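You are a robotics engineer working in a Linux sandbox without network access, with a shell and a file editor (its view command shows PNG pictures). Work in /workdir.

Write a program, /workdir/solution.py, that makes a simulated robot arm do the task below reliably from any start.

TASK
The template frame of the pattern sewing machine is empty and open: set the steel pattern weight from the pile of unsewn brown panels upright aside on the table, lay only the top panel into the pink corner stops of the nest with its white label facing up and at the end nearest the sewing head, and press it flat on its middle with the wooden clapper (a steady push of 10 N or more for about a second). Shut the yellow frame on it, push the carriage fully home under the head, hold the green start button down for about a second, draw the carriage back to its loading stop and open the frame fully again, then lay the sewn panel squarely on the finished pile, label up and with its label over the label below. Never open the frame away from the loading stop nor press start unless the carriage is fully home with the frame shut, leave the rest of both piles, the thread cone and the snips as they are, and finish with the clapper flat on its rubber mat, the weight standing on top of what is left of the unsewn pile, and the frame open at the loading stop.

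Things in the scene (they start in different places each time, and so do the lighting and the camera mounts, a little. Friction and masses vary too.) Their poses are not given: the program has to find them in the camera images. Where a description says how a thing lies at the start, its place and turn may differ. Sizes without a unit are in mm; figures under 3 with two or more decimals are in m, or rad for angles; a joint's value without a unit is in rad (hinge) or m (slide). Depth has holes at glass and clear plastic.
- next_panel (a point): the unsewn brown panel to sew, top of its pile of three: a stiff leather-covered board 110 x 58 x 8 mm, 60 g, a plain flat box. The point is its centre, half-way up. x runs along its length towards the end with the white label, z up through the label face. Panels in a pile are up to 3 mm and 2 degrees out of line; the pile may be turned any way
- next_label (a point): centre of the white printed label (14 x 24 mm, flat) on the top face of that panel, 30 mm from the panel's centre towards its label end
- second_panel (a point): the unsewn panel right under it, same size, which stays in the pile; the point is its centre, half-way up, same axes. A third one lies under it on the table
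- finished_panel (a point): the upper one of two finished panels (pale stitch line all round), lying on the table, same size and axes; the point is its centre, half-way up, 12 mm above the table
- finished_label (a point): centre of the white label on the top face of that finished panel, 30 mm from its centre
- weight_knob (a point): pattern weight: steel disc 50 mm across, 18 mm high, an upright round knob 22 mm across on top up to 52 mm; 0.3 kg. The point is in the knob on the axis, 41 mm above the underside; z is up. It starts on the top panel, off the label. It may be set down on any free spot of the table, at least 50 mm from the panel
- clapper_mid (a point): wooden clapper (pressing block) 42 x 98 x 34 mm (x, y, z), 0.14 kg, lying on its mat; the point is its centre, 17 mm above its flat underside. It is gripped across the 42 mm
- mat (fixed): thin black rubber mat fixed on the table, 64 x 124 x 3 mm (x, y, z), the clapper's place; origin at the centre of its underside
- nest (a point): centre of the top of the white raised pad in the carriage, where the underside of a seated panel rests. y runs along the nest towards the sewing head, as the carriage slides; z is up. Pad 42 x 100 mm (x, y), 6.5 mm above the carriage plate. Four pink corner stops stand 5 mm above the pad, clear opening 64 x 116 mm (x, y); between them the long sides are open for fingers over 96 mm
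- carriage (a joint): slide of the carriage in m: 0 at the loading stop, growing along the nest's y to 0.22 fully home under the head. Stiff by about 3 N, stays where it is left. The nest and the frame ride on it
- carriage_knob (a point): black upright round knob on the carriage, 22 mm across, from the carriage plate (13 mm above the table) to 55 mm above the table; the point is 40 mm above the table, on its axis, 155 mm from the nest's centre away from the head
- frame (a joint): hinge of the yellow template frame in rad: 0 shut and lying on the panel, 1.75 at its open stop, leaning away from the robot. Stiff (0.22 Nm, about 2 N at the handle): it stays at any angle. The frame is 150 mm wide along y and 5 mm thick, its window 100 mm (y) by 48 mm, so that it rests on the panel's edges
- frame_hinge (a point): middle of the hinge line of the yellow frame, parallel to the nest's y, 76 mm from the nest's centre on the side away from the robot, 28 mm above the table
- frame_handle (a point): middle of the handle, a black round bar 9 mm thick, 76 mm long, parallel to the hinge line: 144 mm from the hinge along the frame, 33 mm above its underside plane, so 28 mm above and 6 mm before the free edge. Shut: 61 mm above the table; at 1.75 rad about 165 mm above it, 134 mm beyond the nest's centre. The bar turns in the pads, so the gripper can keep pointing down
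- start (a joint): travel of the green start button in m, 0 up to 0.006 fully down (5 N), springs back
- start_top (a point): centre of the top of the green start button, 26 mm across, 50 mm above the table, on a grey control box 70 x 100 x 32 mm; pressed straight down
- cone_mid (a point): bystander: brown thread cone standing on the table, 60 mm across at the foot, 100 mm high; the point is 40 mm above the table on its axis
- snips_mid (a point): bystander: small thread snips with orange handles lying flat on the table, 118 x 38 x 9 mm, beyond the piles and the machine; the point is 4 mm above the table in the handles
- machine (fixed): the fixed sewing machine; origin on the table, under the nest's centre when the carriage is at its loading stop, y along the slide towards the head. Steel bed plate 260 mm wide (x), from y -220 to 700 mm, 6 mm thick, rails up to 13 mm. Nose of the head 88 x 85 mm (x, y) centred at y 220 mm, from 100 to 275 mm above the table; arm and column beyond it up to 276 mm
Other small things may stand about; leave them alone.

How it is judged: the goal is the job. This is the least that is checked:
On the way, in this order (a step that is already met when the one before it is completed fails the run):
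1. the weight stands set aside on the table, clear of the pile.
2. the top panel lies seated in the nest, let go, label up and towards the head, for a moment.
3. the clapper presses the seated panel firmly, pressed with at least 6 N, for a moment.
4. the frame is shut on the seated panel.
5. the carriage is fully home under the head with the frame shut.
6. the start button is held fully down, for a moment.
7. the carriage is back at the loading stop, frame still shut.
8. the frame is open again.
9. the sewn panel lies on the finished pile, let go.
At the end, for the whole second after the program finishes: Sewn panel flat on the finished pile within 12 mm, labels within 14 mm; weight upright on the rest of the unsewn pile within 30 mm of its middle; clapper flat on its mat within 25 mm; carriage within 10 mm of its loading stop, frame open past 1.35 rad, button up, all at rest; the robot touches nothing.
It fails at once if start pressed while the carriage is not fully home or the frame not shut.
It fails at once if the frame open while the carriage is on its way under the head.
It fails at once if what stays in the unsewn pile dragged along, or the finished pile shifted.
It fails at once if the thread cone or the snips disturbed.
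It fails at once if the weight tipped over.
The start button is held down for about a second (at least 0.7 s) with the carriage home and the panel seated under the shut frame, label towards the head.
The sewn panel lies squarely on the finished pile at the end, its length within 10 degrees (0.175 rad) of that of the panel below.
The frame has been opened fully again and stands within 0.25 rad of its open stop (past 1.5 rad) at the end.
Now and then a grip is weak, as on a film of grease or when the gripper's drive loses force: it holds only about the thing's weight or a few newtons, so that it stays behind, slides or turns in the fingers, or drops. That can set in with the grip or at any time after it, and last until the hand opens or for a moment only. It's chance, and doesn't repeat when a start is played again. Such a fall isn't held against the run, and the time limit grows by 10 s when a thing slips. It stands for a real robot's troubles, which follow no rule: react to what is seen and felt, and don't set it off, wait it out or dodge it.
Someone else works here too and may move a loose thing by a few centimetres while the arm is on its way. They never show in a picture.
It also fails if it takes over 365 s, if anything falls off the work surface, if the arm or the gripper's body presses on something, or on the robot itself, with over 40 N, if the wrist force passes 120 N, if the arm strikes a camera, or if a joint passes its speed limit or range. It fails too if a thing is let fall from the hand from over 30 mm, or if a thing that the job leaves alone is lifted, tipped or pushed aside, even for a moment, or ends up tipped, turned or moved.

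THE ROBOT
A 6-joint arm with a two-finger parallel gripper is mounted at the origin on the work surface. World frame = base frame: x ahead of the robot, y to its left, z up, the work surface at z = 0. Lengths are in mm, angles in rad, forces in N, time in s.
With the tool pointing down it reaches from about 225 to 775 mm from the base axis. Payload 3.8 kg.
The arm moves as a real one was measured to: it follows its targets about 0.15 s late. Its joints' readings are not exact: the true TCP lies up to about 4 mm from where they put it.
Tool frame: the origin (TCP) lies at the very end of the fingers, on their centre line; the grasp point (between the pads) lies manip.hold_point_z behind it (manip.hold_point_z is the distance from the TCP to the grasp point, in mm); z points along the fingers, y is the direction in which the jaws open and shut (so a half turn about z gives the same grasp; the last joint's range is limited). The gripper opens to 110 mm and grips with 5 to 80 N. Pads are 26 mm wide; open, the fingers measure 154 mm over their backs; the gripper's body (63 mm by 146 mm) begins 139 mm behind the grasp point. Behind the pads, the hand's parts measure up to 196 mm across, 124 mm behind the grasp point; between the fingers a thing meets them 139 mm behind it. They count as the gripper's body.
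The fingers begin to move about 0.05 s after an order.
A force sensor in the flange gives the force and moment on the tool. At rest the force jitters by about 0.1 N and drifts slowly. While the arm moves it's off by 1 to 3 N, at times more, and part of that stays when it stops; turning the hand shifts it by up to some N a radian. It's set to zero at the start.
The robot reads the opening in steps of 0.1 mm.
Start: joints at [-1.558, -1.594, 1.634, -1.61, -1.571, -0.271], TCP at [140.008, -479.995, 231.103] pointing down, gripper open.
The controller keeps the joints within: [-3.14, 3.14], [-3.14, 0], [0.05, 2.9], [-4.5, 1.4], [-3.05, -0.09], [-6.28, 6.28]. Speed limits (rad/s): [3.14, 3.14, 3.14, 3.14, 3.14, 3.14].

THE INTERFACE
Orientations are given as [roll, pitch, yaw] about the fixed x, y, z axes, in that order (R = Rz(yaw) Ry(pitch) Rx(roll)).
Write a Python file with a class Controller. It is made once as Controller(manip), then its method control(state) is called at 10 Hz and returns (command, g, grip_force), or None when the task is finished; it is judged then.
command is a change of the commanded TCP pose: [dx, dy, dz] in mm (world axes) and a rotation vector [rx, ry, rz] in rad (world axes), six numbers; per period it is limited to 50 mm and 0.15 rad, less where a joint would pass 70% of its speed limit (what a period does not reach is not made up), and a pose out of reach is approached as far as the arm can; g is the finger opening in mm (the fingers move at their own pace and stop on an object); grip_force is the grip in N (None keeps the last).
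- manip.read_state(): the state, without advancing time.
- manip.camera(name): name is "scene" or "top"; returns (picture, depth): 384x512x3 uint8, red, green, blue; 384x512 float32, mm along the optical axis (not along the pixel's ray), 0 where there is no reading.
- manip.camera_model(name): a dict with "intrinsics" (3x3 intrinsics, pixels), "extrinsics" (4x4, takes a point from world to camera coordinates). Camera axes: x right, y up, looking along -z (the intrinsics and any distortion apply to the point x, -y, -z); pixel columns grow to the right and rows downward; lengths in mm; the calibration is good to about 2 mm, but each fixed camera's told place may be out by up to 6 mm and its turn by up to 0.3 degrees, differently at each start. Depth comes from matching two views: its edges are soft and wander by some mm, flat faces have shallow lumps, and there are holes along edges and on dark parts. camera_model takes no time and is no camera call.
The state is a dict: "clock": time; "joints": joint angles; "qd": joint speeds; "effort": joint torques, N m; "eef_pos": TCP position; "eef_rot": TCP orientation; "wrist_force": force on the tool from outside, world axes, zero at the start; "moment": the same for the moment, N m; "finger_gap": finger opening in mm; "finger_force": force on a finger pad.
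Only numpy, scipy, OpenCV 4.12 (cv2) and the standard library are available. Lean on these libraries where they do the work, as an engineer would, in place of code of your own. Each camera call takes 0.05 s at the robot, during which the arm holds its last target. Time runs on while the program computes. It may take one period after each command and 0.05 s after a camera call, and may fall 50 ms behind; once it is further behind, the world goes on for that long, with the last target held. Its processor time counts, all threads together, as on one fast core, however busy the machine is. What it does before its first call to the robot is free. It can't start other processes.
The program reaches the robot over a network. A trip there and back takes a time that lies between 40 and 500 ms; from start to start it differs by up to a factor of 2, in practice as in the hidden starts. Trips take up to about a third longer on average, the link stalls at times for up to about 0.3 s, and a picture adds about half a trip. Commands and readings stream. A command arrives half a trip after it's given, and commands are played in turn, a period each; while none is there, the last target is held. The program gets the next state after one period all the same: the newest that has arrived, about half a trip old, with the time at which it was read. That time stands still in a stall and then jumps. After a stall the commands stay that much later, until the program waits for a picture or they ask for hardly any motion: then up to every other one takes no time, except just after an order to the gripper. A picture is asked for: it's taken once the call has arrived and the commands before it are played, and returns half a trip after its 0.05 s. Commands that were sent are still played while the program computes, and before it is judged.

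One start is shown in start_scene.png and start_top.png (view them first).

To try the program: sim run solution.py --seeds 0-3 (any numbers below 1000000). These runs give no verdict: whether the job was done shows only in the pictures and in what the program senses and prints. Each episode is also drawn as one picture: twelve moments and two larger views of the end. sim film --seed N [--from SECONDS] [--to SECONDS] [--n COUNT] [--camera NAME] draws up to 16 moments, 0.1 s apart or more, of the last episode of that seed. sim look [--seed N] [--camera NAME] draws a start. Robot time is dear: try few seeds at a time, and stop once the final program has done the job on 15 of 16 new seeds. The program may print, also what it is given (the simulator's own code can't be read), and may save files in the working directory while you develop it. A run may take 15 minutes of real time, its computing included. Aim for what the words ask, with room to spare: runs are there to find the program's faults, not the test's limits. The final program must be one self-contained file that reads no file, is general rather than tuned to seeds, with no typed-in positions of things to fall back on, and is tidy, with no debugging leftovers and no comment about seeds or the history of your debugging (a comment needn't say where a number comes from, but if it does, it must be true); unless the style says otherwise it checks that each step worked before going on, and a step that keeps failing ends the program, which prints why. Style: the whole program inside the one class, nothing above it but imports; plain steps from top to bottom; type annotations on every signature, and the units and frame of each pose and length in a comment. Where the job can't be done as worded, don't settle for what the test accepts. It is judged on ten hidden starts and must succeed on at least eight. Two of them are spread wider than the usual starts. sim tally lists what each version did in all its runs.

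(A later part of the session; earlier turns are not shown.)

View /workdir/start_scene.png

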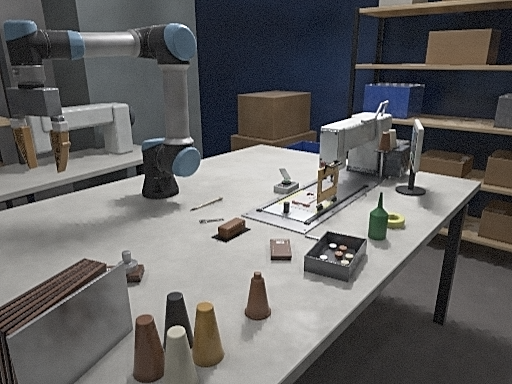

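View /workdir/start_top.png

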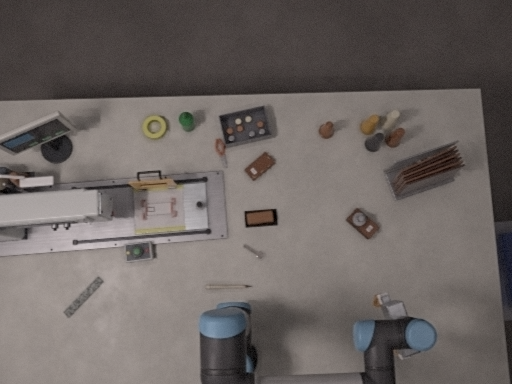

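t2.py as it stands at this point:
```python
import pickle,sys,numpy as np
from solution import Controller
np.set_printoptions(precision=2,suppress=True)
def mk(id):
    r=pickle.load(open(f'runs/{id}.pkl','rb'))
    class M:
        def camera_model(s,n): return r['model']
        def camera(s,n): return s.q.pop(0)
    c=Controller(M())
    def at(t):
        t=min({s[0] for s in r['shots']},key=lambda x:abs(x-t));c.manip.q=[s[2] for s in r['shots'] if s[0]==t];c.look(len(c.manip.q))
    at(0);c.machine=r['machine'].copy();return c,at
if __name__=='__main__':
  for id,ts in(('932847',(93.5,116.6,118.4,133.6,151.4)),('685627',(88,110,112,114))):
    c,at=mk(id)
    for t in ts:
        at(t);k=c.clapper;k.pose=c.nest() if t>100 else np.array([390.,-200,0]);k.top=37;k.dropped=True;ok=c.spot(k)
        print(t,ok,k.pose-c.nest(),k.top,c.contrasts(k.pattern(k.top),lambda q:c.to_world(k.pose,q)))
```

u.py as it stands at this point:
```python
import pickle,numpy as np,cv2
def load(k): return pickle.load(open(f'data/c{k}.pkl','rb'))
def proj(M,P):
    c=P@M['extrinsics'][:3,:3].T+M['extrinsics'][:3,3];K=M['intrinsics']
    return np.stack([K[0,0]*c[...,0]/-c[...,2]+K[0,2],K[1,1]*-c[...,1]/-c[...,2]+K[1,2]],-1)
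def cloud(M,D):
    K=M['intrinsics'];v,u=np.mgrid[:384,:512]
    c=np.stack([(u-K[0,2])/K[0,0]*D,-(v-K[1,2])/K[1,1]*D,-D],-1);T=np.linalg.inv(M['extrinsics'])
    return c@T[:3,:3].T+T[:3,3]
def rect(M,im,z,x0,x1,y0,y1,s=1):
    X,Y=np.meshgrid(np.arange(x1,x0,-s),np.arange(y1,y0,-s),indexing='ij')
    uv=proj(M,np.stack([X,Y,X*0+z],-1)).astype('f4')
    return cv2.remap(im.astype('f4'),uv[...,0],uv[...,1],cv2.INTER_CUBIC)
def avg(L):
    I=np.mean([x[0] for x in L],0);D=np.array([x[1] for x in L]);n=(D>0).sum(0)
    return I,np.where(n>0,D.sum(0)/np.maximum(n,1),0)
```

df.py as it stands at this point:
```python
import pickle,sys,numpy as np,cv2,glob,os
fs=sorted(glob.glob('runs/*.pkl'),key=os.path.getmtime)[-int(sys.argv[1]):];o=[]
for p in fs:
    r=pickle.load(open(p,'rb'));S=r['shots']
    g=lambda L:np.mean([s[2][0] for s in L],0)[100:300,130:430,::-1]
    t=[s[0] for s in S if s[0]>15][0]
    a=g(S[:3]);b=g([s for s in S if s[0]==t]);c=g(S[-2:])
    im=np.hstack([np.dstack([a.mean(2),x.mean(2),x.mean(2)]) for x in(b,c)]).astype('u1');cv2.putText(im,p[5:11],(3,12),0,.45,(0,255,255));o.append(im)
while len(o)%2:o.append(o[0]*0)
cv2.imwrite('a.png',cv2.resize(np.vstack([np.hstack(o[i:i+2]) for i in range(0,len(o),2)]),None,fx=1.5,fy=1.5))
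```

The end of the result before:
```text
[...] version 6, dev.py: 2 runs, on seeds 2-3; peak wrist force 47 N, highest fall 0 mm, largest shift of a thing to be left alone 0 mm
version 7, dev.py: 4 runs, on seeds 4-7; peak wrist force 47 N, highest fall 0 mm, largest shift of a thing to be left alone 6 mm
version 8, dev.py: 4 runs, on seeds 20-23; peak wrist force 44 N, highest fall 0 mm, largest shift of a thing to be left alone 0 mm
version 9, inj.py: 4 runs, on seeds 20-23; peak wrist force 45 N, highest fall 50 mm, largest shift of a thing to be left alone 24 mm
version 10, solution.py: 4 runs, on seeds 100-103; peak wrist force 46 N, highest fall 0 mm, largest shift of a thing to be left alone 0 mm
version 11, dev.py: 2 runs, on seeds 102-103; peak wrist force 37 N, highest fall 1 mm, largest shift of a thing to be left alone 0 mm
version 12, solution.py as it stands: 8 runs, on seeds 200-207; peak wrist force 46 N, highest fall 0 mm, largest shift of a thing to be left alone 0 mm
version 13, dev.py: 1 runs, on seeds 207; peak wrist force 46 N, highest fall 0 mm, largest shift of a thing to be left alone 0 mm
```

```bash
cd /workdir && sed -n 272,540p solution.py
```

```bash
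cd /workdir && sed -n 540,802p solution.py
```

```text
    def weight_is_aside(self) -> bool:
        clearance = self.distance_to_panel(self.unsewn, self.weight.pose) - self.weight.radius  # mm
        return bool(clearance > 55 and self.weight.top < self.weight.height + 10)

    def load_panel(self) -> Steps:
        yield from self.locate(self.panel)
        if not (yield from self.panel_is_seated()):
            yield from self.pick(self.panel)
            yield from self.carry(self.nest(), self.NEST_Z + 5)
            yield from self.line_up_panel()
            yield from self.put_down(self.NEST_Z)
            yield from self.locate(self.panel)
            if not (yield from self.panel_is_seated()):
                raise self.Retry("the panel is not seated")

    def line_up_panel(self) -> Steps:
        """Touch the held panel's end to the carriage knob, and from there bring its middle over the nest's."""
        touching = self.KNOB_Y + 11 + 55  # mm, machine y of the panel's middle when its end meets the knob
        yield from self.move(self.on_machine(0, touching + 11), z=self.NEST_Z + 18, speed=150)
        contact = yield from self.feel(-self.machine_axis(1), 17, threshold=2.5)  # mm, world
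        if contact is None:
            contact = self.position()  # in a slippery grip the knob has pushed the panel along unfelt
        yield from self.move(self.on_machine(0, self.to_local(self.machine, contact)[1] - touching), speed=150)
        yield from self.wait(0.2)

    def panel_is_seated(self) -> Steps:
        """Whether the panel was seen in the nest and feels as low as when it lies flat on the pad."""
        if not self.is_at(self.panel, self.nest(), 6, 0.1):
            return False
        yield from self.feel_top(self.panel)
        return self.panel.top < self.NEST_Z + self.panel.height + 1.2

    def press_panel(self) -> Steps:
        """Press the panel's middle with the clapper, which stays in the hand."""
        yield from self.locate(self.clapper)
        yield from self.pick(self.clapper)
        face = self.NEST_Z + self.panel.height  # mm, world
        yield from self.carry(np.r_[self.panel.pose[:2], self.nest()[2]], face)
        landed = face + self.clapper.height - self.clapper.depth  # mm, world: the fingertips
        yield from self.move(z=landed + 24)
        zero = yield from self.tare()
        yield from self.move(z=landed + 4, speed=50)
        for _ in range(3):
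            if (yield from self.push_steadily(zero, landed - 6)):
                return
            print("The clapper slides in the fingers; gripping it anew.")
            yield from self.release()
            yield from self.move(z=landed)
            yield from self.settle()
            yield from self.grip(self.clapper.width, 25)
            self.held = self.clapper
        raise self.Retry("the clapper keeps sliding in the fingers")

    def push_steadily(self, zero: np.ndarray, lowest: float) -> Steps:
        """Push down with 16 N for a second, the TCP staying above lowest (mm, world); False if that cannot be kept up."""
        if (yield from self.feel([0, 0, -1], self.target[2] - lowest, speed=4, threshold=7, zero=zero)) is None:
            return False
        for _ in range(3):
            yield from self.move(z=self.target[2] - (16 - (self.force() - zero)[2]) / self.ARM_STIFFNESS)
            yield from self.wait(self.lag + 0.2)
            if (yield from self.hold(zero, 12, 1.0)):
                return True
        return False

    def return_clapper(self) -> Steps:
        if self.held is None:
            yield from self.locate(self.clapper)
            if self.is_at(self.clapper, self.mat, 12, 0.25):
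                return
            yield from self.pick(self.clapper)
        yield from self.carry(self.mat, self.MAT_Z)
        yield from self.put_down(self.MAT_Z)
        yield from self.locate(self.clapper)
        if not self.is_at(self.clapper, self.mat, 12, 0.25):
            raise self.Retry("the clapper is not on its mat")

    def shut_frame(self) -> Steps:
        """Lead the frame down onto the panel, then feel that its handle lies as low as it should."""
        yield from self.look_at_frame()
        if self.frame > 1.2:
            self.panel.pose = self.require("panel", self.panel_pattern(self.panel.top), self.machine, 30,
                                           self.turns(2 * np.pi))
            if not self.is_at(self.panel, self.nest(), 6, 0.1):
                raise RuntimeError("the panel has left the nest")
        yield from self.swing_frame(0.0)
        self.opening = 0.0
        handle = self.on_frame(0, self.HANDLE)  # mm, world
        yield from self.move(handle, yaw=self.nearest_yaw(self.machine[2]))
        top = yield from self.touch(handle[2] + 12, 18, pad_force=2)  # mm, world
        yield from self.move(z=self.HOP_Z)
        if top > handle[2] + 5.5:
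            raise self.Retry("the frame does not lie flat on the panel")
        self.frame = 0.0

    def open_frame(self) -> Steps:
        if self.frame is None:
            yield from self.look_at_frame()
        yield from self.swing_frame(self.OPEN)
        yield from self.look_at_frame()
        if self.frame < 1.6:
            raise self.Retry("the frame is not fully open")

    def look_at_frame(self) -> Steps:
        yield from self.look_at(self.machine, 280)
        self.frame = self.frame_angle()

    def swing_frame(self, end: float) -> Steps:
        """Take the handle and lead it round the hinge to an angle (rad), then let go."""
        def fingertips(angle: float) -> np.ndarray:
            return np.r_[self.on_frame(angle, self.HANDLE) - [0, 0, 13], yaw]  # mm, rad, world

        if self.travel != 0:
            raise RuntimeError("the carriage is not at its loading stop")
        start, self.frame = self.frame, None
        yaw = self.nearest_yaw(self.machine[2] + np.pi / 2)
        self.opening = 27.0
        bar = self.on_frame(start, self.HANDLE)  # mm, world
        yield from self.move(z=max(self.target[2], bar[2] + 35))
        yield from self.move(bar, yaw=yaw)
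        yield from self.lower_around(bar[2] + 4.5, 17.5)
        yield from self.grip(9, 20)
        for share in self.ramp(1 + 1.5 * abs(end - start)):
            yield from self.tick(fingertips(start + share * (end - start)))
        yield from self.settle()
        yield from self.release(extra=18)
        yield from self.move(z=self.target[2] + 42)

    def slide_carriage(self, goal: float) -> Steps:
        """Lead the carriage by its knob against the end stop at goal (mm along the slide)."""
        if self.travel is None:
            yield from self.look_at(self.machine, 360)
            self.travel = self.carriage_travel()
        self.opening = 46.0
        yield from self.move(self.on_machine(0, self.KNOB_Y + self.travel), yaw=self.nearest_yaw(self.machine[2]))
        yield from self.lower_around(self.KNOB_Z, 22)
        zero = self.force()
        self.travel = None
        yield from self.grip(22, 25)
        sense = 1 if goal > 0 else -1
        yield from self.move(self.on_machine(0, self.KNOB_Y + goal - 4 * sense), speed=140)
        yield from self.wait(self.lag)
        stop = yield from self.feel(sense * self.machine_axis(1), 11, threshold=10, zero=zero)
        if stop is None or abs(self.to_local(self.machine, stop)[1] - self.KNOB_Y - goal) > 3:
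            raise self.Retry("the carriage did not meet its end stop")
        yield from self.move(stop)
        yield from self.release()
        self.travel = goal
        yield from self.move(z=self.HOP_Z)

    def press_start(self) -> Steps:
        """Hold the button fully down; with the time that the push takes to be felt and undone, for about a second."""
        if self.travel != self.STROKE or self.frame != 0:
            raise RuntimeError("the carriage is not home with the frame shut")
        beside_head = self.on_machine(-140, self.KNOB_Y + self.STROKE)  # mm, world: the way round the head's nose
        self.opening = 0.0
        yield from self.move(beside_head)
        yield from self.move(self.button)
        yield from self.move(z=self.BUTTON_Z + 4)
        zero = yield from self.tare()
        bottom = yield from self.feel([0, 0, -1], 16, speed=4, threshold=9, zero=zero)  # mm, world
        if bottom is None or abs(self.BUTTON_Z - bottom[2] - self.BUTTON_TRAVEL) > 3:
            raise self.Retry("the button did not go fully down")
        if not (yield from self.hold(zero, 7, 0.25)):
            raise self.Retry("the button was not kept down")
        yield from self.move(z=self.HOP_Z)
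        yield from self.move(beside_head)

    def unload_panel(self) -> Steps:
        if self.is_at(self.panel, self.nest(), 10, 0.2):
            self.finished = yield from self.locate_pile("finished pile", self.finished)
        yield from self.locate(self.panel)
        yield from self.pick(self.panel)
        yield from self.carry(self.finished, self.PILE_Z)
        yield from self.put_down(self.PILE_Z)
        yield from self.locate(self.panel)
        if not self.is_at(self.panel, self.finished, 7.5, 0.1):
            raise self.Retry("the panel does not lie squarely on the finished pile")

    def return_weight(self) -> Steps:
        if self.distance_to_panel(self.unsewn, self.weight.pose) > 40:
            self.unsewn = yield from self.locate_pile("unsewn pile", self.unsewn)
        yield from self.locate(self.weight)
        if self.is_at(self.weight, self.unsewn, 14):
            return
        yield from self.pick(self.weight)
        yield from self.carry(self.unsewn, self.PILE_Z)
        yield from self.put_down(self.PILE_Z)
        yield from self.locate(self.weight)
        if not self.is_at(self.weight, self.unsewn, 14):
            raise self.Retry("the weight does not stand on the middle of the pile")

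    def review(self) -> Steps:
        """From the rest pose, see that the clapper and the weight are still in their places."""
        yield from self.look_from_rest()
        if not (self.spot(self.clapper) and self.is_at(self.clapper, self.mat, 16, 0.35)):
            yield from self.return_clapper()
            yield from self.look_from_rest()
        if not (self.spot(self.weight) and self.is_at(self.weight, self.unsewn, 18)):
            yield from self.return_weight()

    # ------------------------------------------------------------------ handling loose things

    def locate(self, thing: Thing) -> Steps:
        """Stand beside a thing and find it afresh: it may have been moved or dropped."""
        nearest = 290 if thing.dropped or self.in_machine(thing.pose) else 170  # mm
        for distance in (nearest, nearest + 130):
            yield from self.look_at(thing.pose, distance)
            if self.spot(thing):
                return
        thing.dropped = True
        raise self.Retry(f"the {thing.name} is not to be seen")

    def locate_pile(self, name: str, pose: np.ndarray) -> Steps:
        """Stand beside a pile of two panels, last seen at a pose, and return its pose now."""
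        yield from self.look_at(pose, 170)
        return self.require(name, self.panel_pattern(self.PILE_Z), pose, 60, pose[2] + np.arange(-0.6, 0.61, 0.1))

    def spot(self, thing: Thing) -> bool:
        """Update a thing's pose and height from the last picture; False if it is not there."""
        searches = [(60, ())]  # mm around its last place, poses to avoid
        if thing.dropped:
            piles = (self.unsewn, self.finished) if thing is not self.weight else ()
            searches = [(130, piles), (60, ()), (300, piles)]
        for radius, avoid in searches:
            pose, contrast = self.find(thing.pattern(thing.top), thing.pose, radius, self.turns(thing.period), avoid)
            if contrast > (0.6 if radius > 60 else self.SEEN):
                face = self.ring(0, 5, thing.top) if thing is self.weight else self.patch(80, 30, thing.top)
                top = float(np.median(self.sample("height", self.to_world(pose, face))))  # mm, world
                if top > 100:
                    continue
                top += 4 if thing is self.weight else 0  # the depth rounds the knob off
                if thing.dropped or abs(top - thing.top) > 9:
                    thing.top = max(top, thing.height)
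                thing.pose = self.find(thing.pattern(thing.top), pose, 6, pose[2:])[0]
                thing.dropped = False
                return True
        return False

    def feel_top(self, thing: Thing) -> Steps:
        """Measure the height of a thing's top with the shut fingers."""
        self.opening = 0.0
        yield from self.travel_to(thing.pose, self.nearest_yaw(thing.pose[2]) if thing.period else self.target[3])
        thing.top = yield from self.touch(thing.top + 9, 20)
        yield from self.move(z=thing.top + 5)

    def pick(self, thing: Thing) -> Steps:
        """Grip a thing where it was last seen, as deep below its felt top as suits it."""
        if np.linalg.norm(self.target[:2] - thing.pose[:2]) > 1:
            yield from self.feel_top(thing)
        on_pile = self.is_at(thing, self.unsewn, 20) or self.is_at(thing, self.finished, 20)
        if thing is self.panel and on_pile and thing.top < self.PILE_Z + thing.height / 2:
            thing.dropped = True
            raise self.Retry("the panel under the hand belongs to its pile")
        yield from self.open_to(thing.width + (20 if self.in_machine(thing.pose) else 26))
        yield from self.lower_around(thing.top, thing.depth)
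        yield from self.grip(thing.width, 25)
        self.held, self.twist = thing, self.target[3] - thing.pose[2]

    def carry(self, goal: np.ndarray, surface: float) -> Steps:
        """Carry the held thing over a pose, just clear of all on the way and of the surface there (mm, world)."""
        thing = self.held
        route = self.route(goal)
        floor = max(thing.top - thing.height, surface, self.highest_along(route, thing.radius + 12, thing))
        yield from self.move(z=floor + thing.height + 10, speed=80)  # clear even if it hangs by its very top
        yield from self.wait(0.3)
        yaw = self.nearest_yaw(goal[2] + self.twist, thing.period) if thing.period else self.target[3]
        leaving = self.in_machine(route[0])
        for point in route[1:-1]:
            yield from self.move(point, yaw=None if leaving else yaw, speed=220)
```

```text
            yield from self.move(point, yaw=None if leaving else yaw, speed=220)
        yield from self.move(goal, yaw=yaw, speed=220)

    def put_down(self, surface: float) -> Steps:
        """Set the held thing on a surface (mm, world) and let go.

        In a slippery grip it lands unfelt, so the fingertips stop short of the surface in any case.
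        """
        thing = self.held
        tips = thing.height - thing.depth  # mm above its underside
        zero = self.force()
        yield from self.move(z=min(self.target[2], surface + tips + 5), speed=80)
        lowest = surface + max(tips - 5, 1)  # mm, world
        contact = yield from self.feel([0, 0, -1], self.target[2] - lowest, speed=4, zero=zero)
        level = surface + tips  # mm, world: opening any lower, a fingertip could drag what lies below
        yield from self.move(z=level if contact is None else max(contact[2], level))
        yield from self.wait(0.2)
        yield from self.release()
        thing.top = surface + thing.height

    def is_at(self, thing: Thing, goal: np.ndarray, distance: float, angle: float = np.pi) -> bool:
        """Whether a thing was last seen within a distance (mm) and an angle (rad) of a pose."""
        period = thing.period or np.pi
        turn = (thing.pose[2] - goal[2] + period / 2) % period - period / 2
        return bool(np.linalg.norm(thing.pose[:2] - goal[:2]) <= distance and abs(turn) <= angle)

    def distance_to_panel(self, panel: np.ndarray, points: np.ndarray) -> np.ndarray:
        """Level distance (mm) of world points from the outline of a panel at a pose."""
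        return np.linalg.norm(np.maximum(np.abs(self.to_local(panel, points)) - [55, 29], 0), axis=-1)

    def free_spot(self) -> np.ndarray:
        """A pose for the weight on bare table near its pile, with room around it and out of the arm's ways."""
        cell = 4.0  # mm
        steps = np.arange(-360, 361, cell)
        grid = np.dstack(np.meshgrid(self.unsewn[0] + steps, self.unsewn[1] + steps, [0.0], indexing="ij"))  # mm, world
        height = self.sample("height", grid, self.first_channels)
        edges = ndimage.gaussian_gradient_magnitude(self.sample("light", grid, self.first_channels), 1.0)
        taken = (np.abs(ndimage.uniform_filter(height, 3)) > 13) | (edges > 0.022)
        taken |= (np.abs(self.to_local(self.machine, grid) - [0, 240]) < [130, 460]).all(axis=2)  # the machine's bed
        room = ndimage.distance_transform_edt(~taken) * cell  # mm
        radius = np.linalg.norm(grid, axis=2)  # mm from the base axis
        usable = (room > 45) & (radius > 330) & (radius < 700) & (grid[..., 0] > self.rest[0] + 60)
        usable &= self.to_local(self.machine, grid)[..., 1] < self.GATE[1] - 60
        for pile in (self.unsewn, self.finished, self.mat):
            usable &= self.distance_to_panel(pile, grid) > 95
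        cost = np.linalg.norm(grid[..., :2] - self.weight.pose[:2], axis=2) + 4 * np.maximum(85 - room, 0)
        for pile in (self.unsewn, self.finished, self.mat):
            cost += 2 * np.maximum(100 - self.distance_to_leg(grid, pile, self.on_machine(*self.GATE[:2])), 0)
        if not usable.any():
            raise self.Retry("there is no free spot for the weight")
        cheapest = np.argsort(cost[usable])[:600:15]
        spots = grid[usable][cheapest]  # mm, world
        climbs = [max(self.highest_along([self.weight.pose, spot], 37, self.weight), 30) for spot in spots]  # mm
        return spots[np.argmin(cost[usable][cheapest] + 3 * np.array(climbs))]

    # ------------------------------------------------------------------ finding the way

    def on_machine(self, x: float, y: float) -> np.ndarray:
        """The world point (mm) on the table under x, y (mm, machine frame)."""
        return self.to_world(self.machine, [x, y, 0])

    def machine_axis(self, index: int) -> np.ndarray:
        """The machine's x (0) or y (1) direction in the world."""
        return self.to_world([0, 0, self.machine[2]], np.eye(3)[index])

    def nest(self) -> np.ndarray:
        """The pose of a seated panel, its label towards the head."""
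        return self.machine + [0, 0, np.pi / 2]

    def in_machine(self, point: np.ndarray) -> bool:
        """Whether a world point (mm) lies past the gate, near the frame and the head."""
        return bool(self.to_local(self.machine, point)[1] > self.GATE[1] + 10)

    def route(self, goal: np.ndarray) -> list:
        """Level waypoints (mm, world) from the hand to a goal, through the gate if they lie on its two sides."""
        here = self.target[:2].copy()
        if self.in_machine(here) == self.in_machine(goal):
            return [here, goal[:2]]
        return [here, self.on_machine(*self.GATE[:2])[:2], goal[:2]]

    @staticmethod
    def distance_to_leg(points: np.ndarray, start: np.ndarray, end: np.ndarray) -> np.ndarray:
        """Level distance (mm) of points from the straight way between two others (mm, world)."""
        leg, relative = end[:2] - start[:2], points[..., :2] - start[:2]
        share = np.clip(relative @ leg / max(leg @ leg, 1e-6), 0, 1)
        return np.linalg.norm(relative - share[..., None] * leg, axis=-1)

    def highest_along(self, route: list, margin: float, carried: Optional[Thing] = None) -> float:
        """Height (mm, world) of the highest thing within margin (mm) of a route, the frame and the head aside."""
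        points = self.ground[self.ground[..., 2] > 12]  # mm, world
        x, y = self.to_local(self.machine, points).T
        keep = ~((x > -130) & (x < 180) & (y > -100))
        if carried is not None:
            keep &= np.linalg.norm(points[:, :2] - carried.pose[:2], axis=1) > carried.radius + 10
        points = points[keep]
        distance = np.min([self.distance_to_leg(points, *leg) for leg in zip(route, route[1:])], axis=0)
        least = self.NEST_Z + 5 if any(self.in_machine(point) for point in route) else 12.0
        return float(points[distance < margin, 2].max(initial=least))

    def travel_to(self, goal: np.ndarray, yaw: float) -> Steps:
        """Bring the empty hand over a world point (mm), above everything on the way."""
        route = self.route(goal)
        height = max(self.TRAVEL_Z, self.highest_along(route, 100) + 30)  # mm, world
        if self.target[2] < height:
            yield from self.move(z=height)
        for point in route[1:-1]:
            yield from self.move(point, yaw=None if self.in_machine(route[0]) else yaw)
        yield from self.move(goal, z=height if len(route) == 2 and not self.in_machine(goal) else None, yaw=yaw)

    def look_at(self, point: np.ndarray, distance: float) -> Steps:
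        """Take a picture with the hand a distance (mm) to the right of a world point (mm), where it hides none of it."""
        radius = np.clip(np.hypot(*point[:2]) - 20, 380, 560)  # mm
        bearing = np.arctan2(point[1], point[0]) - distance / radius  # rad, world
        stand = radius * np.array([np.cos(bearing), np.sin(bearing)])  # mm, world
        if np.linalg.norm(stand - self.target[:2]) > 20 or self.target[2] < self.TRAVEL_Z - 10:
            yield from self.travel_to(stand, self.target[3])
            yield from self.wait(0.2)
        self.look()

    def look_from_rest(self) -> Steps:
        """Take a picture with the arm out of the way of everything."""
        if np.linalg.norm(self.rest[:2] - self.target[:2]) > 20:
            yield from self.travel_to(self.rest, self.target[3])
            yield from self.wait(0.2)
        self.look(3)

    def nearest_yaw(self, heading: float, period: float = np.pi) -> float:
        """Of the yaws (rad, world) a period apart from a heading, the nearest that keeps the last joint well in range."""
        yaws = heading + period * np.arange(-8, 9)
        yaws = yaws[np.abs(yaws - np.pi) < 4]
        return float(yaws[np.argmin(np.abs(yaws - self.target[3]))])

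    # ------------------------------------------------------------------ moving and feeling

    def position(self) -> np.ndarray:
        """The TCP as last read (mm, world)."""
        return self.state["eef_pos"] - [0, 0, self.z_error]

    def force(self) -> np.ndarray:
        """The force on the hand (N, world axes), with the sensor's drifting zero."""
        return np.asarray(self.state["wrist_force"])

    def tick(self, target: np.ndarray) -> Steps:
        """Command a TCP and yaw (mm, rad, world) for one period, and watch the grip."""
        change, self.target = target - self.target, np.array(target)
        yield change
        gap = self.state["finger_gap"]
        if self.held is not None:
            self.held.pose = np.r_[self.position()[:2], self.target[3] - self.twist]
            if gap < self.held.width - self.GIVE:
                self.held.dropped = True
                name, self.held = self.held.name, None
                if self.grip_gap is not None:
                    raise self.Retry(f"the {name} slipped out of the fingers")
        if self.grip_gap is not None and not self.grip_gap[0] < gap < self.grip_gap[1]:
            raise self.Retry("the grip was lost")

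    def wait(self, duration: float) -> Steps:
        end = self.state["clock"] + duration
        while self.state["clock"] < end:
            yield from self.tick(self.target)

    @staticmethod
    def ramp(duration: float) -> np.ndarray:
        """Shares of a way, one a period, that start and end gently and take a duration (s)."""
        count = int(duration * 10) + 1
        return (1 - np.cos(np.pi * np.arange(1, count + 1) / count)) / 2

    def move(self, point: Optional[np.ndarray] = None, z: Optional[float] = None, yaw: Optional[float] = None,
             speed: float = 400.0) -> Steps:
        """Go straight over a point (mm, world), to a height (mm) and a yaw (rad), at up to speed (mm/s)."""
        start, goal = self.target.copy(), self.target.copy()
        goal[:2] = goal[:2] if point is None else point[:2]
        goal[2] = goal[2] if z is None else z
        goal[3] = goal[3] if yaw is None else yaw
        length, turn = np.linalg.norm(goal[:3] - start[:3]), abs(goal[3] - start[3])
        for share in self.ramp(max(np.pi / 2 * length / speed, np.sqrt(length / 250), np.pi / 2 * turn / 1.4)):
            yield from self.tick(start + share * (goal - start))

    def settle(self) -> Steps:
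        """Wait until the arm has played its commands and stands still."""
        start = self.state["clock"]
        while self.state["clock"] < start + self.lag + 3:
            before = self.position()
            yield from self.wait(0.05)
            arrived = np.linalg.norm(self.position() - self.target[:3]) < 0.25 and np.abs(self.state["qd"]).max() < 0.02
            still = np.linalg.norm(self.position() - before) < 0.06 and np.abs(self.state["qd"]).max() < 0.02
            if arrived or (still and self.state["clock"] > start + self.lag + 0.2):
                return

    def tare(self) -> Steps:
        """The force sensor's zero (N, world axes) once the arm stands still."""
        yield from self.settle()
        readings = []
        for _ in range(2):
            yield from self.tick(self.target)
            readings.append(self.force())
        return np.mean(readings, axis=0)

    def feel(self, direction: Any, distance: float, speed: float = 5.0, threshold: float = 5.0,
             zero: Optional[np.ndarray] = None) -> Steps:
        """Creep along a world direction, up to a distance (mm) at speed (mm/s), until a force (N) resists.

        Returns the TCP at which the contact began (mm, world), or None if there was none.
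        """
        direction = np.asarray(direction, float)
        if zero is None:
            zero = yield from self.tare()
        while True:
            while distance > 0 and (zero - self.force()) @ direction < threshold:
                step = min(speed / 10, distance)
                distance -= step
                yield from self.tick(self.target + np.r_[direction * step, 0])
            yield from self.settle()
            push = (zero - self.force()) @ direction
            if push >= threshold:
                return self.position() - direction * push / self.PAD_STIFFNESS
            if distance <= 0:
                return None

    def touch(self, start: float, distance: float, pad_force: float = 0.6) -> Steps:
        """The height (mm, world) at which the shut fingers, creeping down from start, feel a force (N) on a pad."""
        yield from self.move(z=start, speed=250)
        end = np.inf
        while self.state["clock"] < end:
            before = self.position()[2]
            if self.target[2] > start - distance:
                yield from self.tick(self.target - [0, 0, 0.6, 0])
            else:
                end = min(end, self.state["clock"] + self.lag + 0.4)
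                yield from self.tick(self.target)
            if self.state["finger_force"] > pad_force and self.state["finger_gap"] < 3:
                height = self.position()[2]
                return float(height + min(self.state["finger_force"] / 7, max(before - height, 0.2)))
        raise self.Retry("nothing was felt under the fingers")

    def hold(self, zero: np.ndarray, least: float, duration: float) -> Steps:
        """Whether the hand keeps pushing down with at least a force (N) for a duration (s)."""
        end = self.state["clock"] + duration
        while self.state["clock"] < end:
            if (self.force() - zero)[2] < least:
                return False
            yield from self.tick(self.target)
        return True

    def lower_around(self, top: float, depth: float) -> Steps:
        """Lower the open fingers past a top (mm, world) by a depth (mm), stopping if one lands on something."""
        yield from self.move(z=top + 5, speed=250)
        if (yield from self.feel([0, 0, -1], depth + 5, speed=17, threshold=7, zero=self.force())) is not None:
            raise self.Retry("a finger landed on something")

    def open_to(self, opening: float) -> Steps:
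        """Open the fingers to an opening (mm)."""
        self.opening = opening
        end = self.state["clock"] + self.lag + 2
        while self.state["finger_gap"] < opening - 3:
            if self.state["clock"] > end:
                raise self.Retry("the fingers do not open")
            yield from self.tick(self.target)

    def shut(self, opening: float, force: float) -> Steps:
        """Shut the fingers gently towards an opening (mm) with a force (N), until they stand still."""
        self.grip_force = force
```

```bash
cd /workdir && cat > t8.py <<'E'
import numpy as np,pickle,glob
from t2 import mk,Controller
from u import load
def terms(c):
    bar=c.patch(2,64,33,144);plate=np.vstack([c.patch(44,140,2,126),c.patch(36,140,2,30)])[::3];edge=c.patch(2,140,2,150);ac=c.machine_axis(0);R=[]
    outer=c.patch(44,140,2,126)[::3]
    for a in np.arange(0,1.8,.01):
        h=c.on_frame(a,bar);P=c.on_frame(a,plate);O=c.on_frame(a,outer)
        b=min(c.sample('light',h+s*ac).mean() for s in(-9,9))
        R.append([np.tanh((b-c.sample('light',h).mean())/.4),min(np.median(c.sample('height',h))/h[0,2],.6),c.sample('orange',P).mean(),
          c.sample('orange',c.on_frame(min(a,1.4),edge)-16*ac).mean(),np.median(c.sample('height',P)-P[:,2]),np.median(c.sample('height',O)-O[:,2])])
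    return np.array(R)
D=[]
for p in sorted(glob.glob('runs/*.pkl')):
    id=p[5:11]
    try: r=pickle.load(open(p,'rb'))
    except Exception: continue
    c,at=mk(id);T=r['ticks'];ts=sorted({s[0] for s in r['shots']});name=lambda t:[x for x in T if x[1]['clock']>=t][0][0]
    m=c.machine.copy()
    c.machine=c.find(c.machine_pattern(),m,50,m[2:]+np.array([-.02,0,.02]))[0];D.append((id,0,'start',terms(c)))
    at(ts[1]);c.machine=c.find(c.machine_pattern(),m,25,m[2:])[0]
    for t in ts[1:]:
        n=name(t)
        if 'frame' in n or 'find' in n or 'check' in n or 'room' in n:
            S=[s[2] for s in r['shots'] if s[0]==t]
            for k in range(0,len(S)-1,2):
                c.manip.q=S[k:k+2];c.look(2);D.append((id,round(t),n,terms(c)))
tr=[1.65,1.63,1.57,1.63,1.62,1.45,1.55,1.63,1.56,1.52,1.63,1.69,1.64,1.48,1.68,1.49,1.66,1.46]
for k in range(18):
    d=load(k)
    class M:
        i=0
        def camera_model(s,n): return d['top_model']
        def camera(s,n): s.i+=1;return d[n][s.i%4]
    c=Controller(M());c.look(3);c.machine=c.find(c.machine_pattern(),np.array([500.,230]),200,np.arange(-.2,.21,.04))[0];D.append((f'c{k}',tr[k],'cap',terms(c)))
pickle.dump(D,open('fa.pkl','wb'))
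E
python3 t8.py; cat > t9.py <<'E'
import numpy as np,pickle
D=pickle.load(open('fa.pkl','rb'));A=np.arange(0,1.8,.01)
V={'old':lambda R:R[:,0]+2*(R[:,2]-R[:,3]),'raised':lambda R:R[:,0]+2*(R[:,1]+R[:,2]-R[:,3]),
'plate':lambda R:R[:,0]+2*(R[:,2]-R[:,3])-np.clip((np.abs(R[:,4])-25)/50,0,1),
'outer':lambda R:R[:,0]+2*(R[:,2]-R[:,3])-np.clip((np.abs(R[:,5])-25)/50,0,1)}
for id,t,n,R in D:
    o=[]
    for k,f in V.items():
        s=f(R);i=s.argmax();o.append('%s %.2f(%.2f)'%(k,A[i],s[i]-s[np.abs(A-A[i])>.09].max()))
    i=V['plate'](R).argmax()
    print(id,t,n[:10],*o,R[i].round(2).tolist())
E
python3 t9.py
```

```text
510617 0 start old 1.61(0.09) raised 1.61(0.92) plate 1.61(1.06) outer 1.61(1.09) [0.83, 0.6, 0.96, 0.08, -5.71, -15.0]
510617 139 shut the f old 1.61(0.14) raised 1.61(0.95) plate 1.61(1.07) outer 1.61(1.14) [0.81, 0.6, 0.95, 0.09, -5.53, -14.05]
510617 141 shut the f old 1.61(0.13) raised 1.61(0.79) plate 1.61(1.10) outer 1.61(1.13) [0.8, 0.6, 0.93, 0.09, -6.21, -9.95]
510617 165 shut the f old 0.02(0.67) raised 0.02(1.12) plate 0.02(0.67) outer 0.02(0.69) [0.65, 0.6, 0.92, -0.0, 1.92, 0.17]
510617 186 shut the f old 0.02(0.68) raised 0.02(1.18) plate 0.02(0.68) outer 0.02(0.70) [0.65, 0.6, 0.92, 0.0, 2.61, 0.62]
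510617 207 shut the f old 0.02(0.66) raised 0.02(1.13) plate 0.02(0.66) outer 0.02(0.68) [0.65, 0.6, 0.92, -0.0, 2.79, 0.47]
538834 0 start old 1.62(1.00) raised 1.62(1.20) plate 1.62(1.67) outer 1.62(2.00) [0.94, 0.6, 0.61, 0.0, -4.36, -11.64]
538834 151 shut the f old 1.74(0.33) raised 1.74(0.33) plate 1.74(1.33) outer 1.74(1.33) [0.95, 0.6, 0.65, 0.0, -4.14, -11.05]
538834 153 shut the f old 1.74(0.31) raised 1.74(0.31) plate 1.74(1.31) outer 1.74(1.31) [0.95, 0.6, 0.64, 0.01, -0.56, -7.95]
538834 165 shut the f old 0.42(0.07) raised 0.42(0.41) plate 0.42(0.07) outer 0.42(0.10) [0.81, 0.6, 0.8, 0.31, 1.4, 3.61]
538834 271 check the  old 1.74(0.28) raised 1.73(0.28) plate 1.74(1.28) outer 1.74(1.28) [0.95, 0.58, 0.63, 0.0, -2.5, -11.26]
538834 274 check the  old 1.74(0.28) raised 1.73(0.28) plate 1.74(1.28) outer 1.74(1.28) [0.96, 0.58, 0.63, 0.0, -1.2, -10.16]
598979 0 start old 1.48(0.34) raised 1.46(1.25) plate 1.47(1.25) outer 1.48(0.34) [0.55, 0.5, 0.7, 0.08, -28.2, -98.51]
598979 34 find the t old 1.73(0.26) raised 1.73(0.71) plate 1.73(0.49) outer 1.73(0.88) [0.44, 0.6, 0.94, 0.06, 1.48, -4.29]
598979 47 find the t old 1.73(0.29) raised 1.73(0.72) plate 1.73(0.59) outer 1.73(1.22) [0.44, 0.6, 0.95, 0.07, 0.53, -4.79]
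598979 60 find the t old 1.73(0.30) raised 1.73(0.72) plate 1.73(0.58) outer 1.73(0.93) [0.44, 0.6, 0.95, 0.07, 2.78, -5.11]
598979 72 find the t old 1.73(0.30) raised 1.73(0.73) plate 1.73(0.45) outer 1.73(0.87) [0.45, 0.6, 0.95, 0.07, 3.16, -3.43]
679438 0 start old 1.61(0.76) raised 1.61(1.14) plate 1.61(1.43) outer 1.61(1.76) [0.94, 0.6, 0.57, 0.05, -3.35, -11.73]
679438 128 shut the f old 1.73(0.87) raised 1.75(0.81) plate 1.73(1.62) outer 1.73(1.87) [0.94, 0.45, 0.53, 0.0, -2.59, -7.19]
679438 131 shut the f old 1.73(0.84) raised 1.73(0.84) plate 1.73(1.48) outer 1.73(1.84) [0.94, 0.6, 0.5, 0.02, -3.65, -7.24]
679438 246 check the  old 1.73(0.83) raised 1.45(0.03) plate 1.73(1.56) outer 1.73(1.83) [0.95, 0.16, 0.51, 0.01, -3.91, -7.37]
679438 249 check the  old 1.73(0.91) raised 1.74(0.89) plate 1.73(1.54) outer 1.73(1.91) [0.95, 0.43, 0.53, 0.01, -4.3, -11.12]
685627 0 start old 1.63(0.67) raised 1.63(1.30) plate 1.63(1.45) outer 1.63(1.67) [0.79, 0.6, 0.75, 0.0, -1.22, -12.98]
694963 0 start old 1.46(0.30) raised 1.46(1.15) plate 1.46(1.30) outer 1.47(1.26) [0.5, 0.6, 0.8, 0.13, -17.47, -30.07]
694963 126 shut the f old 1.73(0.98) raised 1.74(1.23) plate 1.73(1.57) outer 1.73(1.98) [0.93, 0.52, 0.94, 0.12, -3.85, -11.01]
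694963 129 shut the f old 1.74(0.96) raised 1.74(1.23) plate 1.74(1.49) outer 1.74(1.96) [0.96, 0.6, 0.95, 0.13, -0.17, -6.11]
694963 229 check the  old 1.73(0.91) raised 1.73(1.19) plate 1.73(1.62) outer 1.73(1.91) [0.95, 0.6, 0.91, 0.12, -3.41, -9.78]
694963 231 check the  old 1.73(0.95) raised 1.73(1.21) plate 1.73(1.55) outer 1.73(1.95) [0.95, 0.6, 0.92, 0.13, -1.78, -7.48]
699629 0 start old 1.56(1.37) raised 1.56(1.43) plate 1.56(1.60) outer 1.56(2.35) [0.93, 0.6, 0.68, 0.03, -8.48, -17.35]
699629 100 shut the f old 1.59(0.90) raised 1.59(1.44) plate 1.59(1.54) outer 1.59(1.90) [0.94, 0.6, 0.68, 0.04, -5.44, -14.68]
699629 102 shut the f old 1.59(0.90) raised 1.59(1.34) plate 1.59(1.57) outer 1.59(1.90) [0.94, 0.6, 0.68, 0.05, -5.31, -14.11]
699629 194 check the  old 1.74(0.53) raised 1.75(0.52) plate 1.74(1.53) outer 1.74(1.53) [0.97, 0.56, 0.74, 0.02, -2.48, -6.29]
699629 196 check the  old 1.74(0.51) raised 1.75(0.50) plate 1.74(1.51) outer 1.74(1.51) [0.97, 0.42, 0.74, 0.03, -2.54, -7.79]
710890 0 start old 1.60(0.99) raised 1.60(1.35) plate 1.60(1.42) outer 1.60(1.99) [0.89, 0.6, 0.53, 0.03, -5.15, -15.72]
710890 134 shut the f old 1.74(0.51) raised 1.74(0.51) plate 1.74(1.38) outer 1.74(1.51) [0.91, 0.6, 0.49, 0.02, 0.12, -5.36]
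710890 136 shut the f old 1.74(0.50) raised 1.74(0.50) plate 1.74(1.42) outer 1.74(1.50) [0.91, 0.6, 0.49, 0.02, -0.3, -6.18]
710890 189 open the f old 0.74(0.53) raised 0.74(0.96) plate 0.74(0.53) outer 0.74(0.53) [0.43, 0.6, 0.8, 0.05, 4.08, 2.54]
710890 197 open the f old 0.74(0.55) raised 0.74(0.96) plate 0.74(0.55) outer 0.74(0.55) [0.44, 0.6, 0.8, 0.05, 4.2, 4.57]
710890 205 open the f old 0.74(0.51) raised 0.74(0.94) plate 0.74(0.51) outer 0.74(0.51) [0.43, 0.6, 0.8, 0.05, 3.15, 2.77]
736038 0 start old 1.53(1.17) raised 1.53(1.57) plate 1.53(1.61) outer 1.53(2.17) [0.96, 0.6, 0.64, 0.02, -8.7, -21.47]
736038 121 shut the f old 1.73(0.54) raised 1.74(0.54) plate 1.73(1.54) outer 1.73(1.54) [0.96, 0.5, 0.69, 0.03, -5.46, -10.37]
736038 123 shut the f old 1.73(0.54) raised 1.73(0.54) plate 1.73(1.54) outer 1.73(1.54) [0.96, 0.6, 0.67, 0.03, -4.3, -10.11]
736038 221 check the  old 1.73(0.54) raised 1.73(0.54) plate 1.73(1.54) outer 1.73(1.54) [0.96, 0.6, 0.65, 0.02, -5.39, -8.86]
736038 224 check the  old 1.73(0.55) raised 1.73(0.55) plate 1.73(1.55) outer 1.73(1.55) [0.96, 0.6, 0.66, 0.02, -2.12, -7.14]
867573 0 start old 1.46(1.11) raised 1.46(1.92) plate 1.46(1.66) outer 1.47(2.08) [0.94, 0.6, 0.66, -0.0, -9.65, -27.71]
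867573 123 shut the f old 1.74(0.67) raised 1.75(0.01) plate 1.74(1.67) outer 1.74(1.67) [0.98, 0.24, 0.73, 0.0, -3.12, -8.82]
867573 125 shut the f old 1.74(0.63) raised 1.73(0.19) plate 1.74(1.63) outer 1.74(1.63) [0.97, 0.34, 0.71, 0.0, -1.12, -9.22]
867573 125 shut the f old 1.74(0.61) raised 1.74(0.61) plate 1.74(1.61) outer 1.74(1.61) [0.97, 0.6, 0.71, 0.0, -2.59, -10.82]
867573 125 shut the f old 1.74(0.64) raised 1.76(0.12) plate 1.74(1.64) outer 1.74(1.64) [0.97, 0.23, 0.72, 0.0, -2.66, -10.87]
867573 125 shut the f old 1.74(0.63) raised 1.45(0.36) plate 1.74(1.63) outer 1.74(1.63) [0.97, 0.1, 0.71, 0.0, -3.35, -8.85]
892876 0 start old 1.62(1.12) raised 1.62(1.58) plate 1.62(1.64) outer 1.62(2.12) [0.93, 0.6, 0.63, 0.0, -6.86, -16.18]
892876 124 shut the f old 1.64(0.77) raised 1.64(1.66) plate 1.64(1.44) outer 1.64(1.77) [0.96, 0.6, 0.62, -0.0, -5.09, -14.04]
892876 126 shut the f old 1.64(0.79) raised 1.63(1.49) plate 1.64(1.42) outer 1.64(1.79) [0.95, 0.42, 0.6, 0.01, -8.05, -18.4]
892876 223 check the  old 1.74(1.27) raised 1.74(1.27) plate 1.74(1.94) outer 1.74(2.27) [0.97, 0.6, 0.67, 0.0, -3.88, -10.29]
892876 225 check the  old 1.74(1.27) raised 1.74(1.27) plate 1.74(1.79) outer 1.74(2.27) [0.97, 0.6, 0.68, 0.0, -1.37, -6.32]
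932847 0 start old 1.45(0.23) raised 1.45(1.26) plate 1.45(0.73) outer 1.45(0.26) [0.19, 0.6, 0.68, 0.23, -19.83, -51.22]
951824 0 start old 1.56(0.69) raised 1.56(0.95) plate 1.56(1.37) outer 1.56(1.69) [0.73, 0.6, 0.65, -0.0, -10.54, -15.96]
951824 133 shut the f old 1.73(1.12) raised 1.73(1.12) plate 1.73(1.76) outer 1.73(2.12) [0.92, 0.6, 0.9, 0.0, -7.5, -12.61]
951824 136 shut the f old 1.74(1.12) raised 1.74(1.12) plate 1.74(1.72) outer 1.74(2.12) [0.91, 0.6, 0.73, 0.0, -3.88, -8.42]
951824 243 check the  old 1.73(0.90) raised 1.73(0.90) plate 1.73(1.67) outer 1.73(1.90) [0.94, 0.6, 0.84, 0.0, -4.56, -11.89]
951824 245 check the  old 1.73(0.91) raised 1.73(0.91) plate 1.73(1.63) outer 1.73(1.91) [0.94, 0.6, 0.83, 0.0, -3.58, -7.09]
c0 1.65 cap old 1.65(0.36) raised 1.65(1.39) plate 1.65(1.01) outer 1.65(1.36) [0.75, 0.6, 0.87, 0.02, -3.07, -10.53]
c1 1.63 cap old 1.63(0.65) raised 1.63(1.41) plate 1.63(1.39) outer 1.63(1.65) [0.77, 0.6, 0.75, 0.0, -0.69, -12.49]
c2 1.57 cap old 1.56(1.35) raised 1.56(1.38) plate 1.56(1.57) outer 1.56(2.34) [0.93, 0.6, 0.68, 0.04, -9.05, -17.82]
c3 1.63 cap old 1.62(1.12) raised 1.62(1.45) plate 1.62(1.63) outer 1.62(2.12) [0.93, 0.6, 0.63, 0.0, -7.85, -17.88]
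c4 1.62 cap old 1.61(0.08) raised 1.61(0.99) plate 1.61(1.05) outer 1.61(1.08) [0.83, 0.6, 0.96, 0.08, -4.87, -12.49]
c5 1.45 cap old 1.45(0.25) raised 1.45(1.28) plate 1.45(0.75) outer 1.45(0.30) [0.18, 0.6, 0.68, 0.21, -12.98, -50.2]
c6 1.55 cap old 1.55(0.96) raised 1.55(1.81) plate 1.55(1.59) outer 1.55(1.96) [0.78, 0.6, 0.71, 0.01, -2.15, -19.26]
c7 1.63 cap old 1.63(0.66) raised 1.63(1.44) plate 1.63(1.59) outer 1.63(1.66) [0.94, 0.6, 0.66, 0.05, -8.15, -16.31]
c8 1.56 cap old 1.56(0.80) raised 1.56(1.34) plate 1.56(1.28) outer 1.56(1.73) [0.67, 0.6, 0.61, 0.08, -2.28, -21.56]
c9 1.52 cap old 1.52(0.72) raised 1.52(1.36) plate 1.52(1.45) outer 1.52(1.72) [0.75, 0.6, 0.71, 0.09, -2.2, -12.21]
c10 1.63 cap old 1.63(0.51) raised 1.63(1.40) plate 1.63(1.51) outer 1.63(1.51) [0.83, 0.6, 0.79, 0.01, -5.92, -15.76]
c11 1.69 cap old 1.68(0.72) raised 1.68(1.60) plate 1.68(1.47) outer 1.68(1.72) [0.94, 0.6, 0.6, 0.06, -7.99, -14.74]
c12 1.64 cap old 1.64(0.73) raised 1.64(1.47) plate 1.64(1.45) outer 1.64(1.73) [0.93, 0.6, 0.55, 0.06, -5.57, -12.89]
c13 1.48 cap old 1.48(0.48) raised 1.48(1.56) plate 1.48(1.48) outer 1.48(1.18) [0.51, 0.6, 0.62, -0.0, -7.45, -39.78]
c14 1.68 cap old 1.68(0.60) raised 1.68(1.43) plate 1.68(1.31) outer 1.68(1.60) [0.94, 0.6, 0.6, 0.02, -3.48, -11.92]
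c15 1.49 cap old 1.49(0.55) raised 1.49(1.55) plate 1.49(1.27) outer 1.48(1.01) [0.73, 0.6, 0.34, 0.0, -15.55, -55.4]
c16 1.66 cap old 1.66(0.86) raised 1.66(1.47) plate 1.66(1.65) outer 1.66(1.86) [0.96, 0.6, 0.67, 0.06, -5.2, -10.0]
c17 1.46 cap old 1.46(0.30) raised 1.46(1.20) plate 1.46(0.99) outer 1.50(1.16) [0.08, 0.6, 0.85, 0.15, -27.34, -41.82]
```

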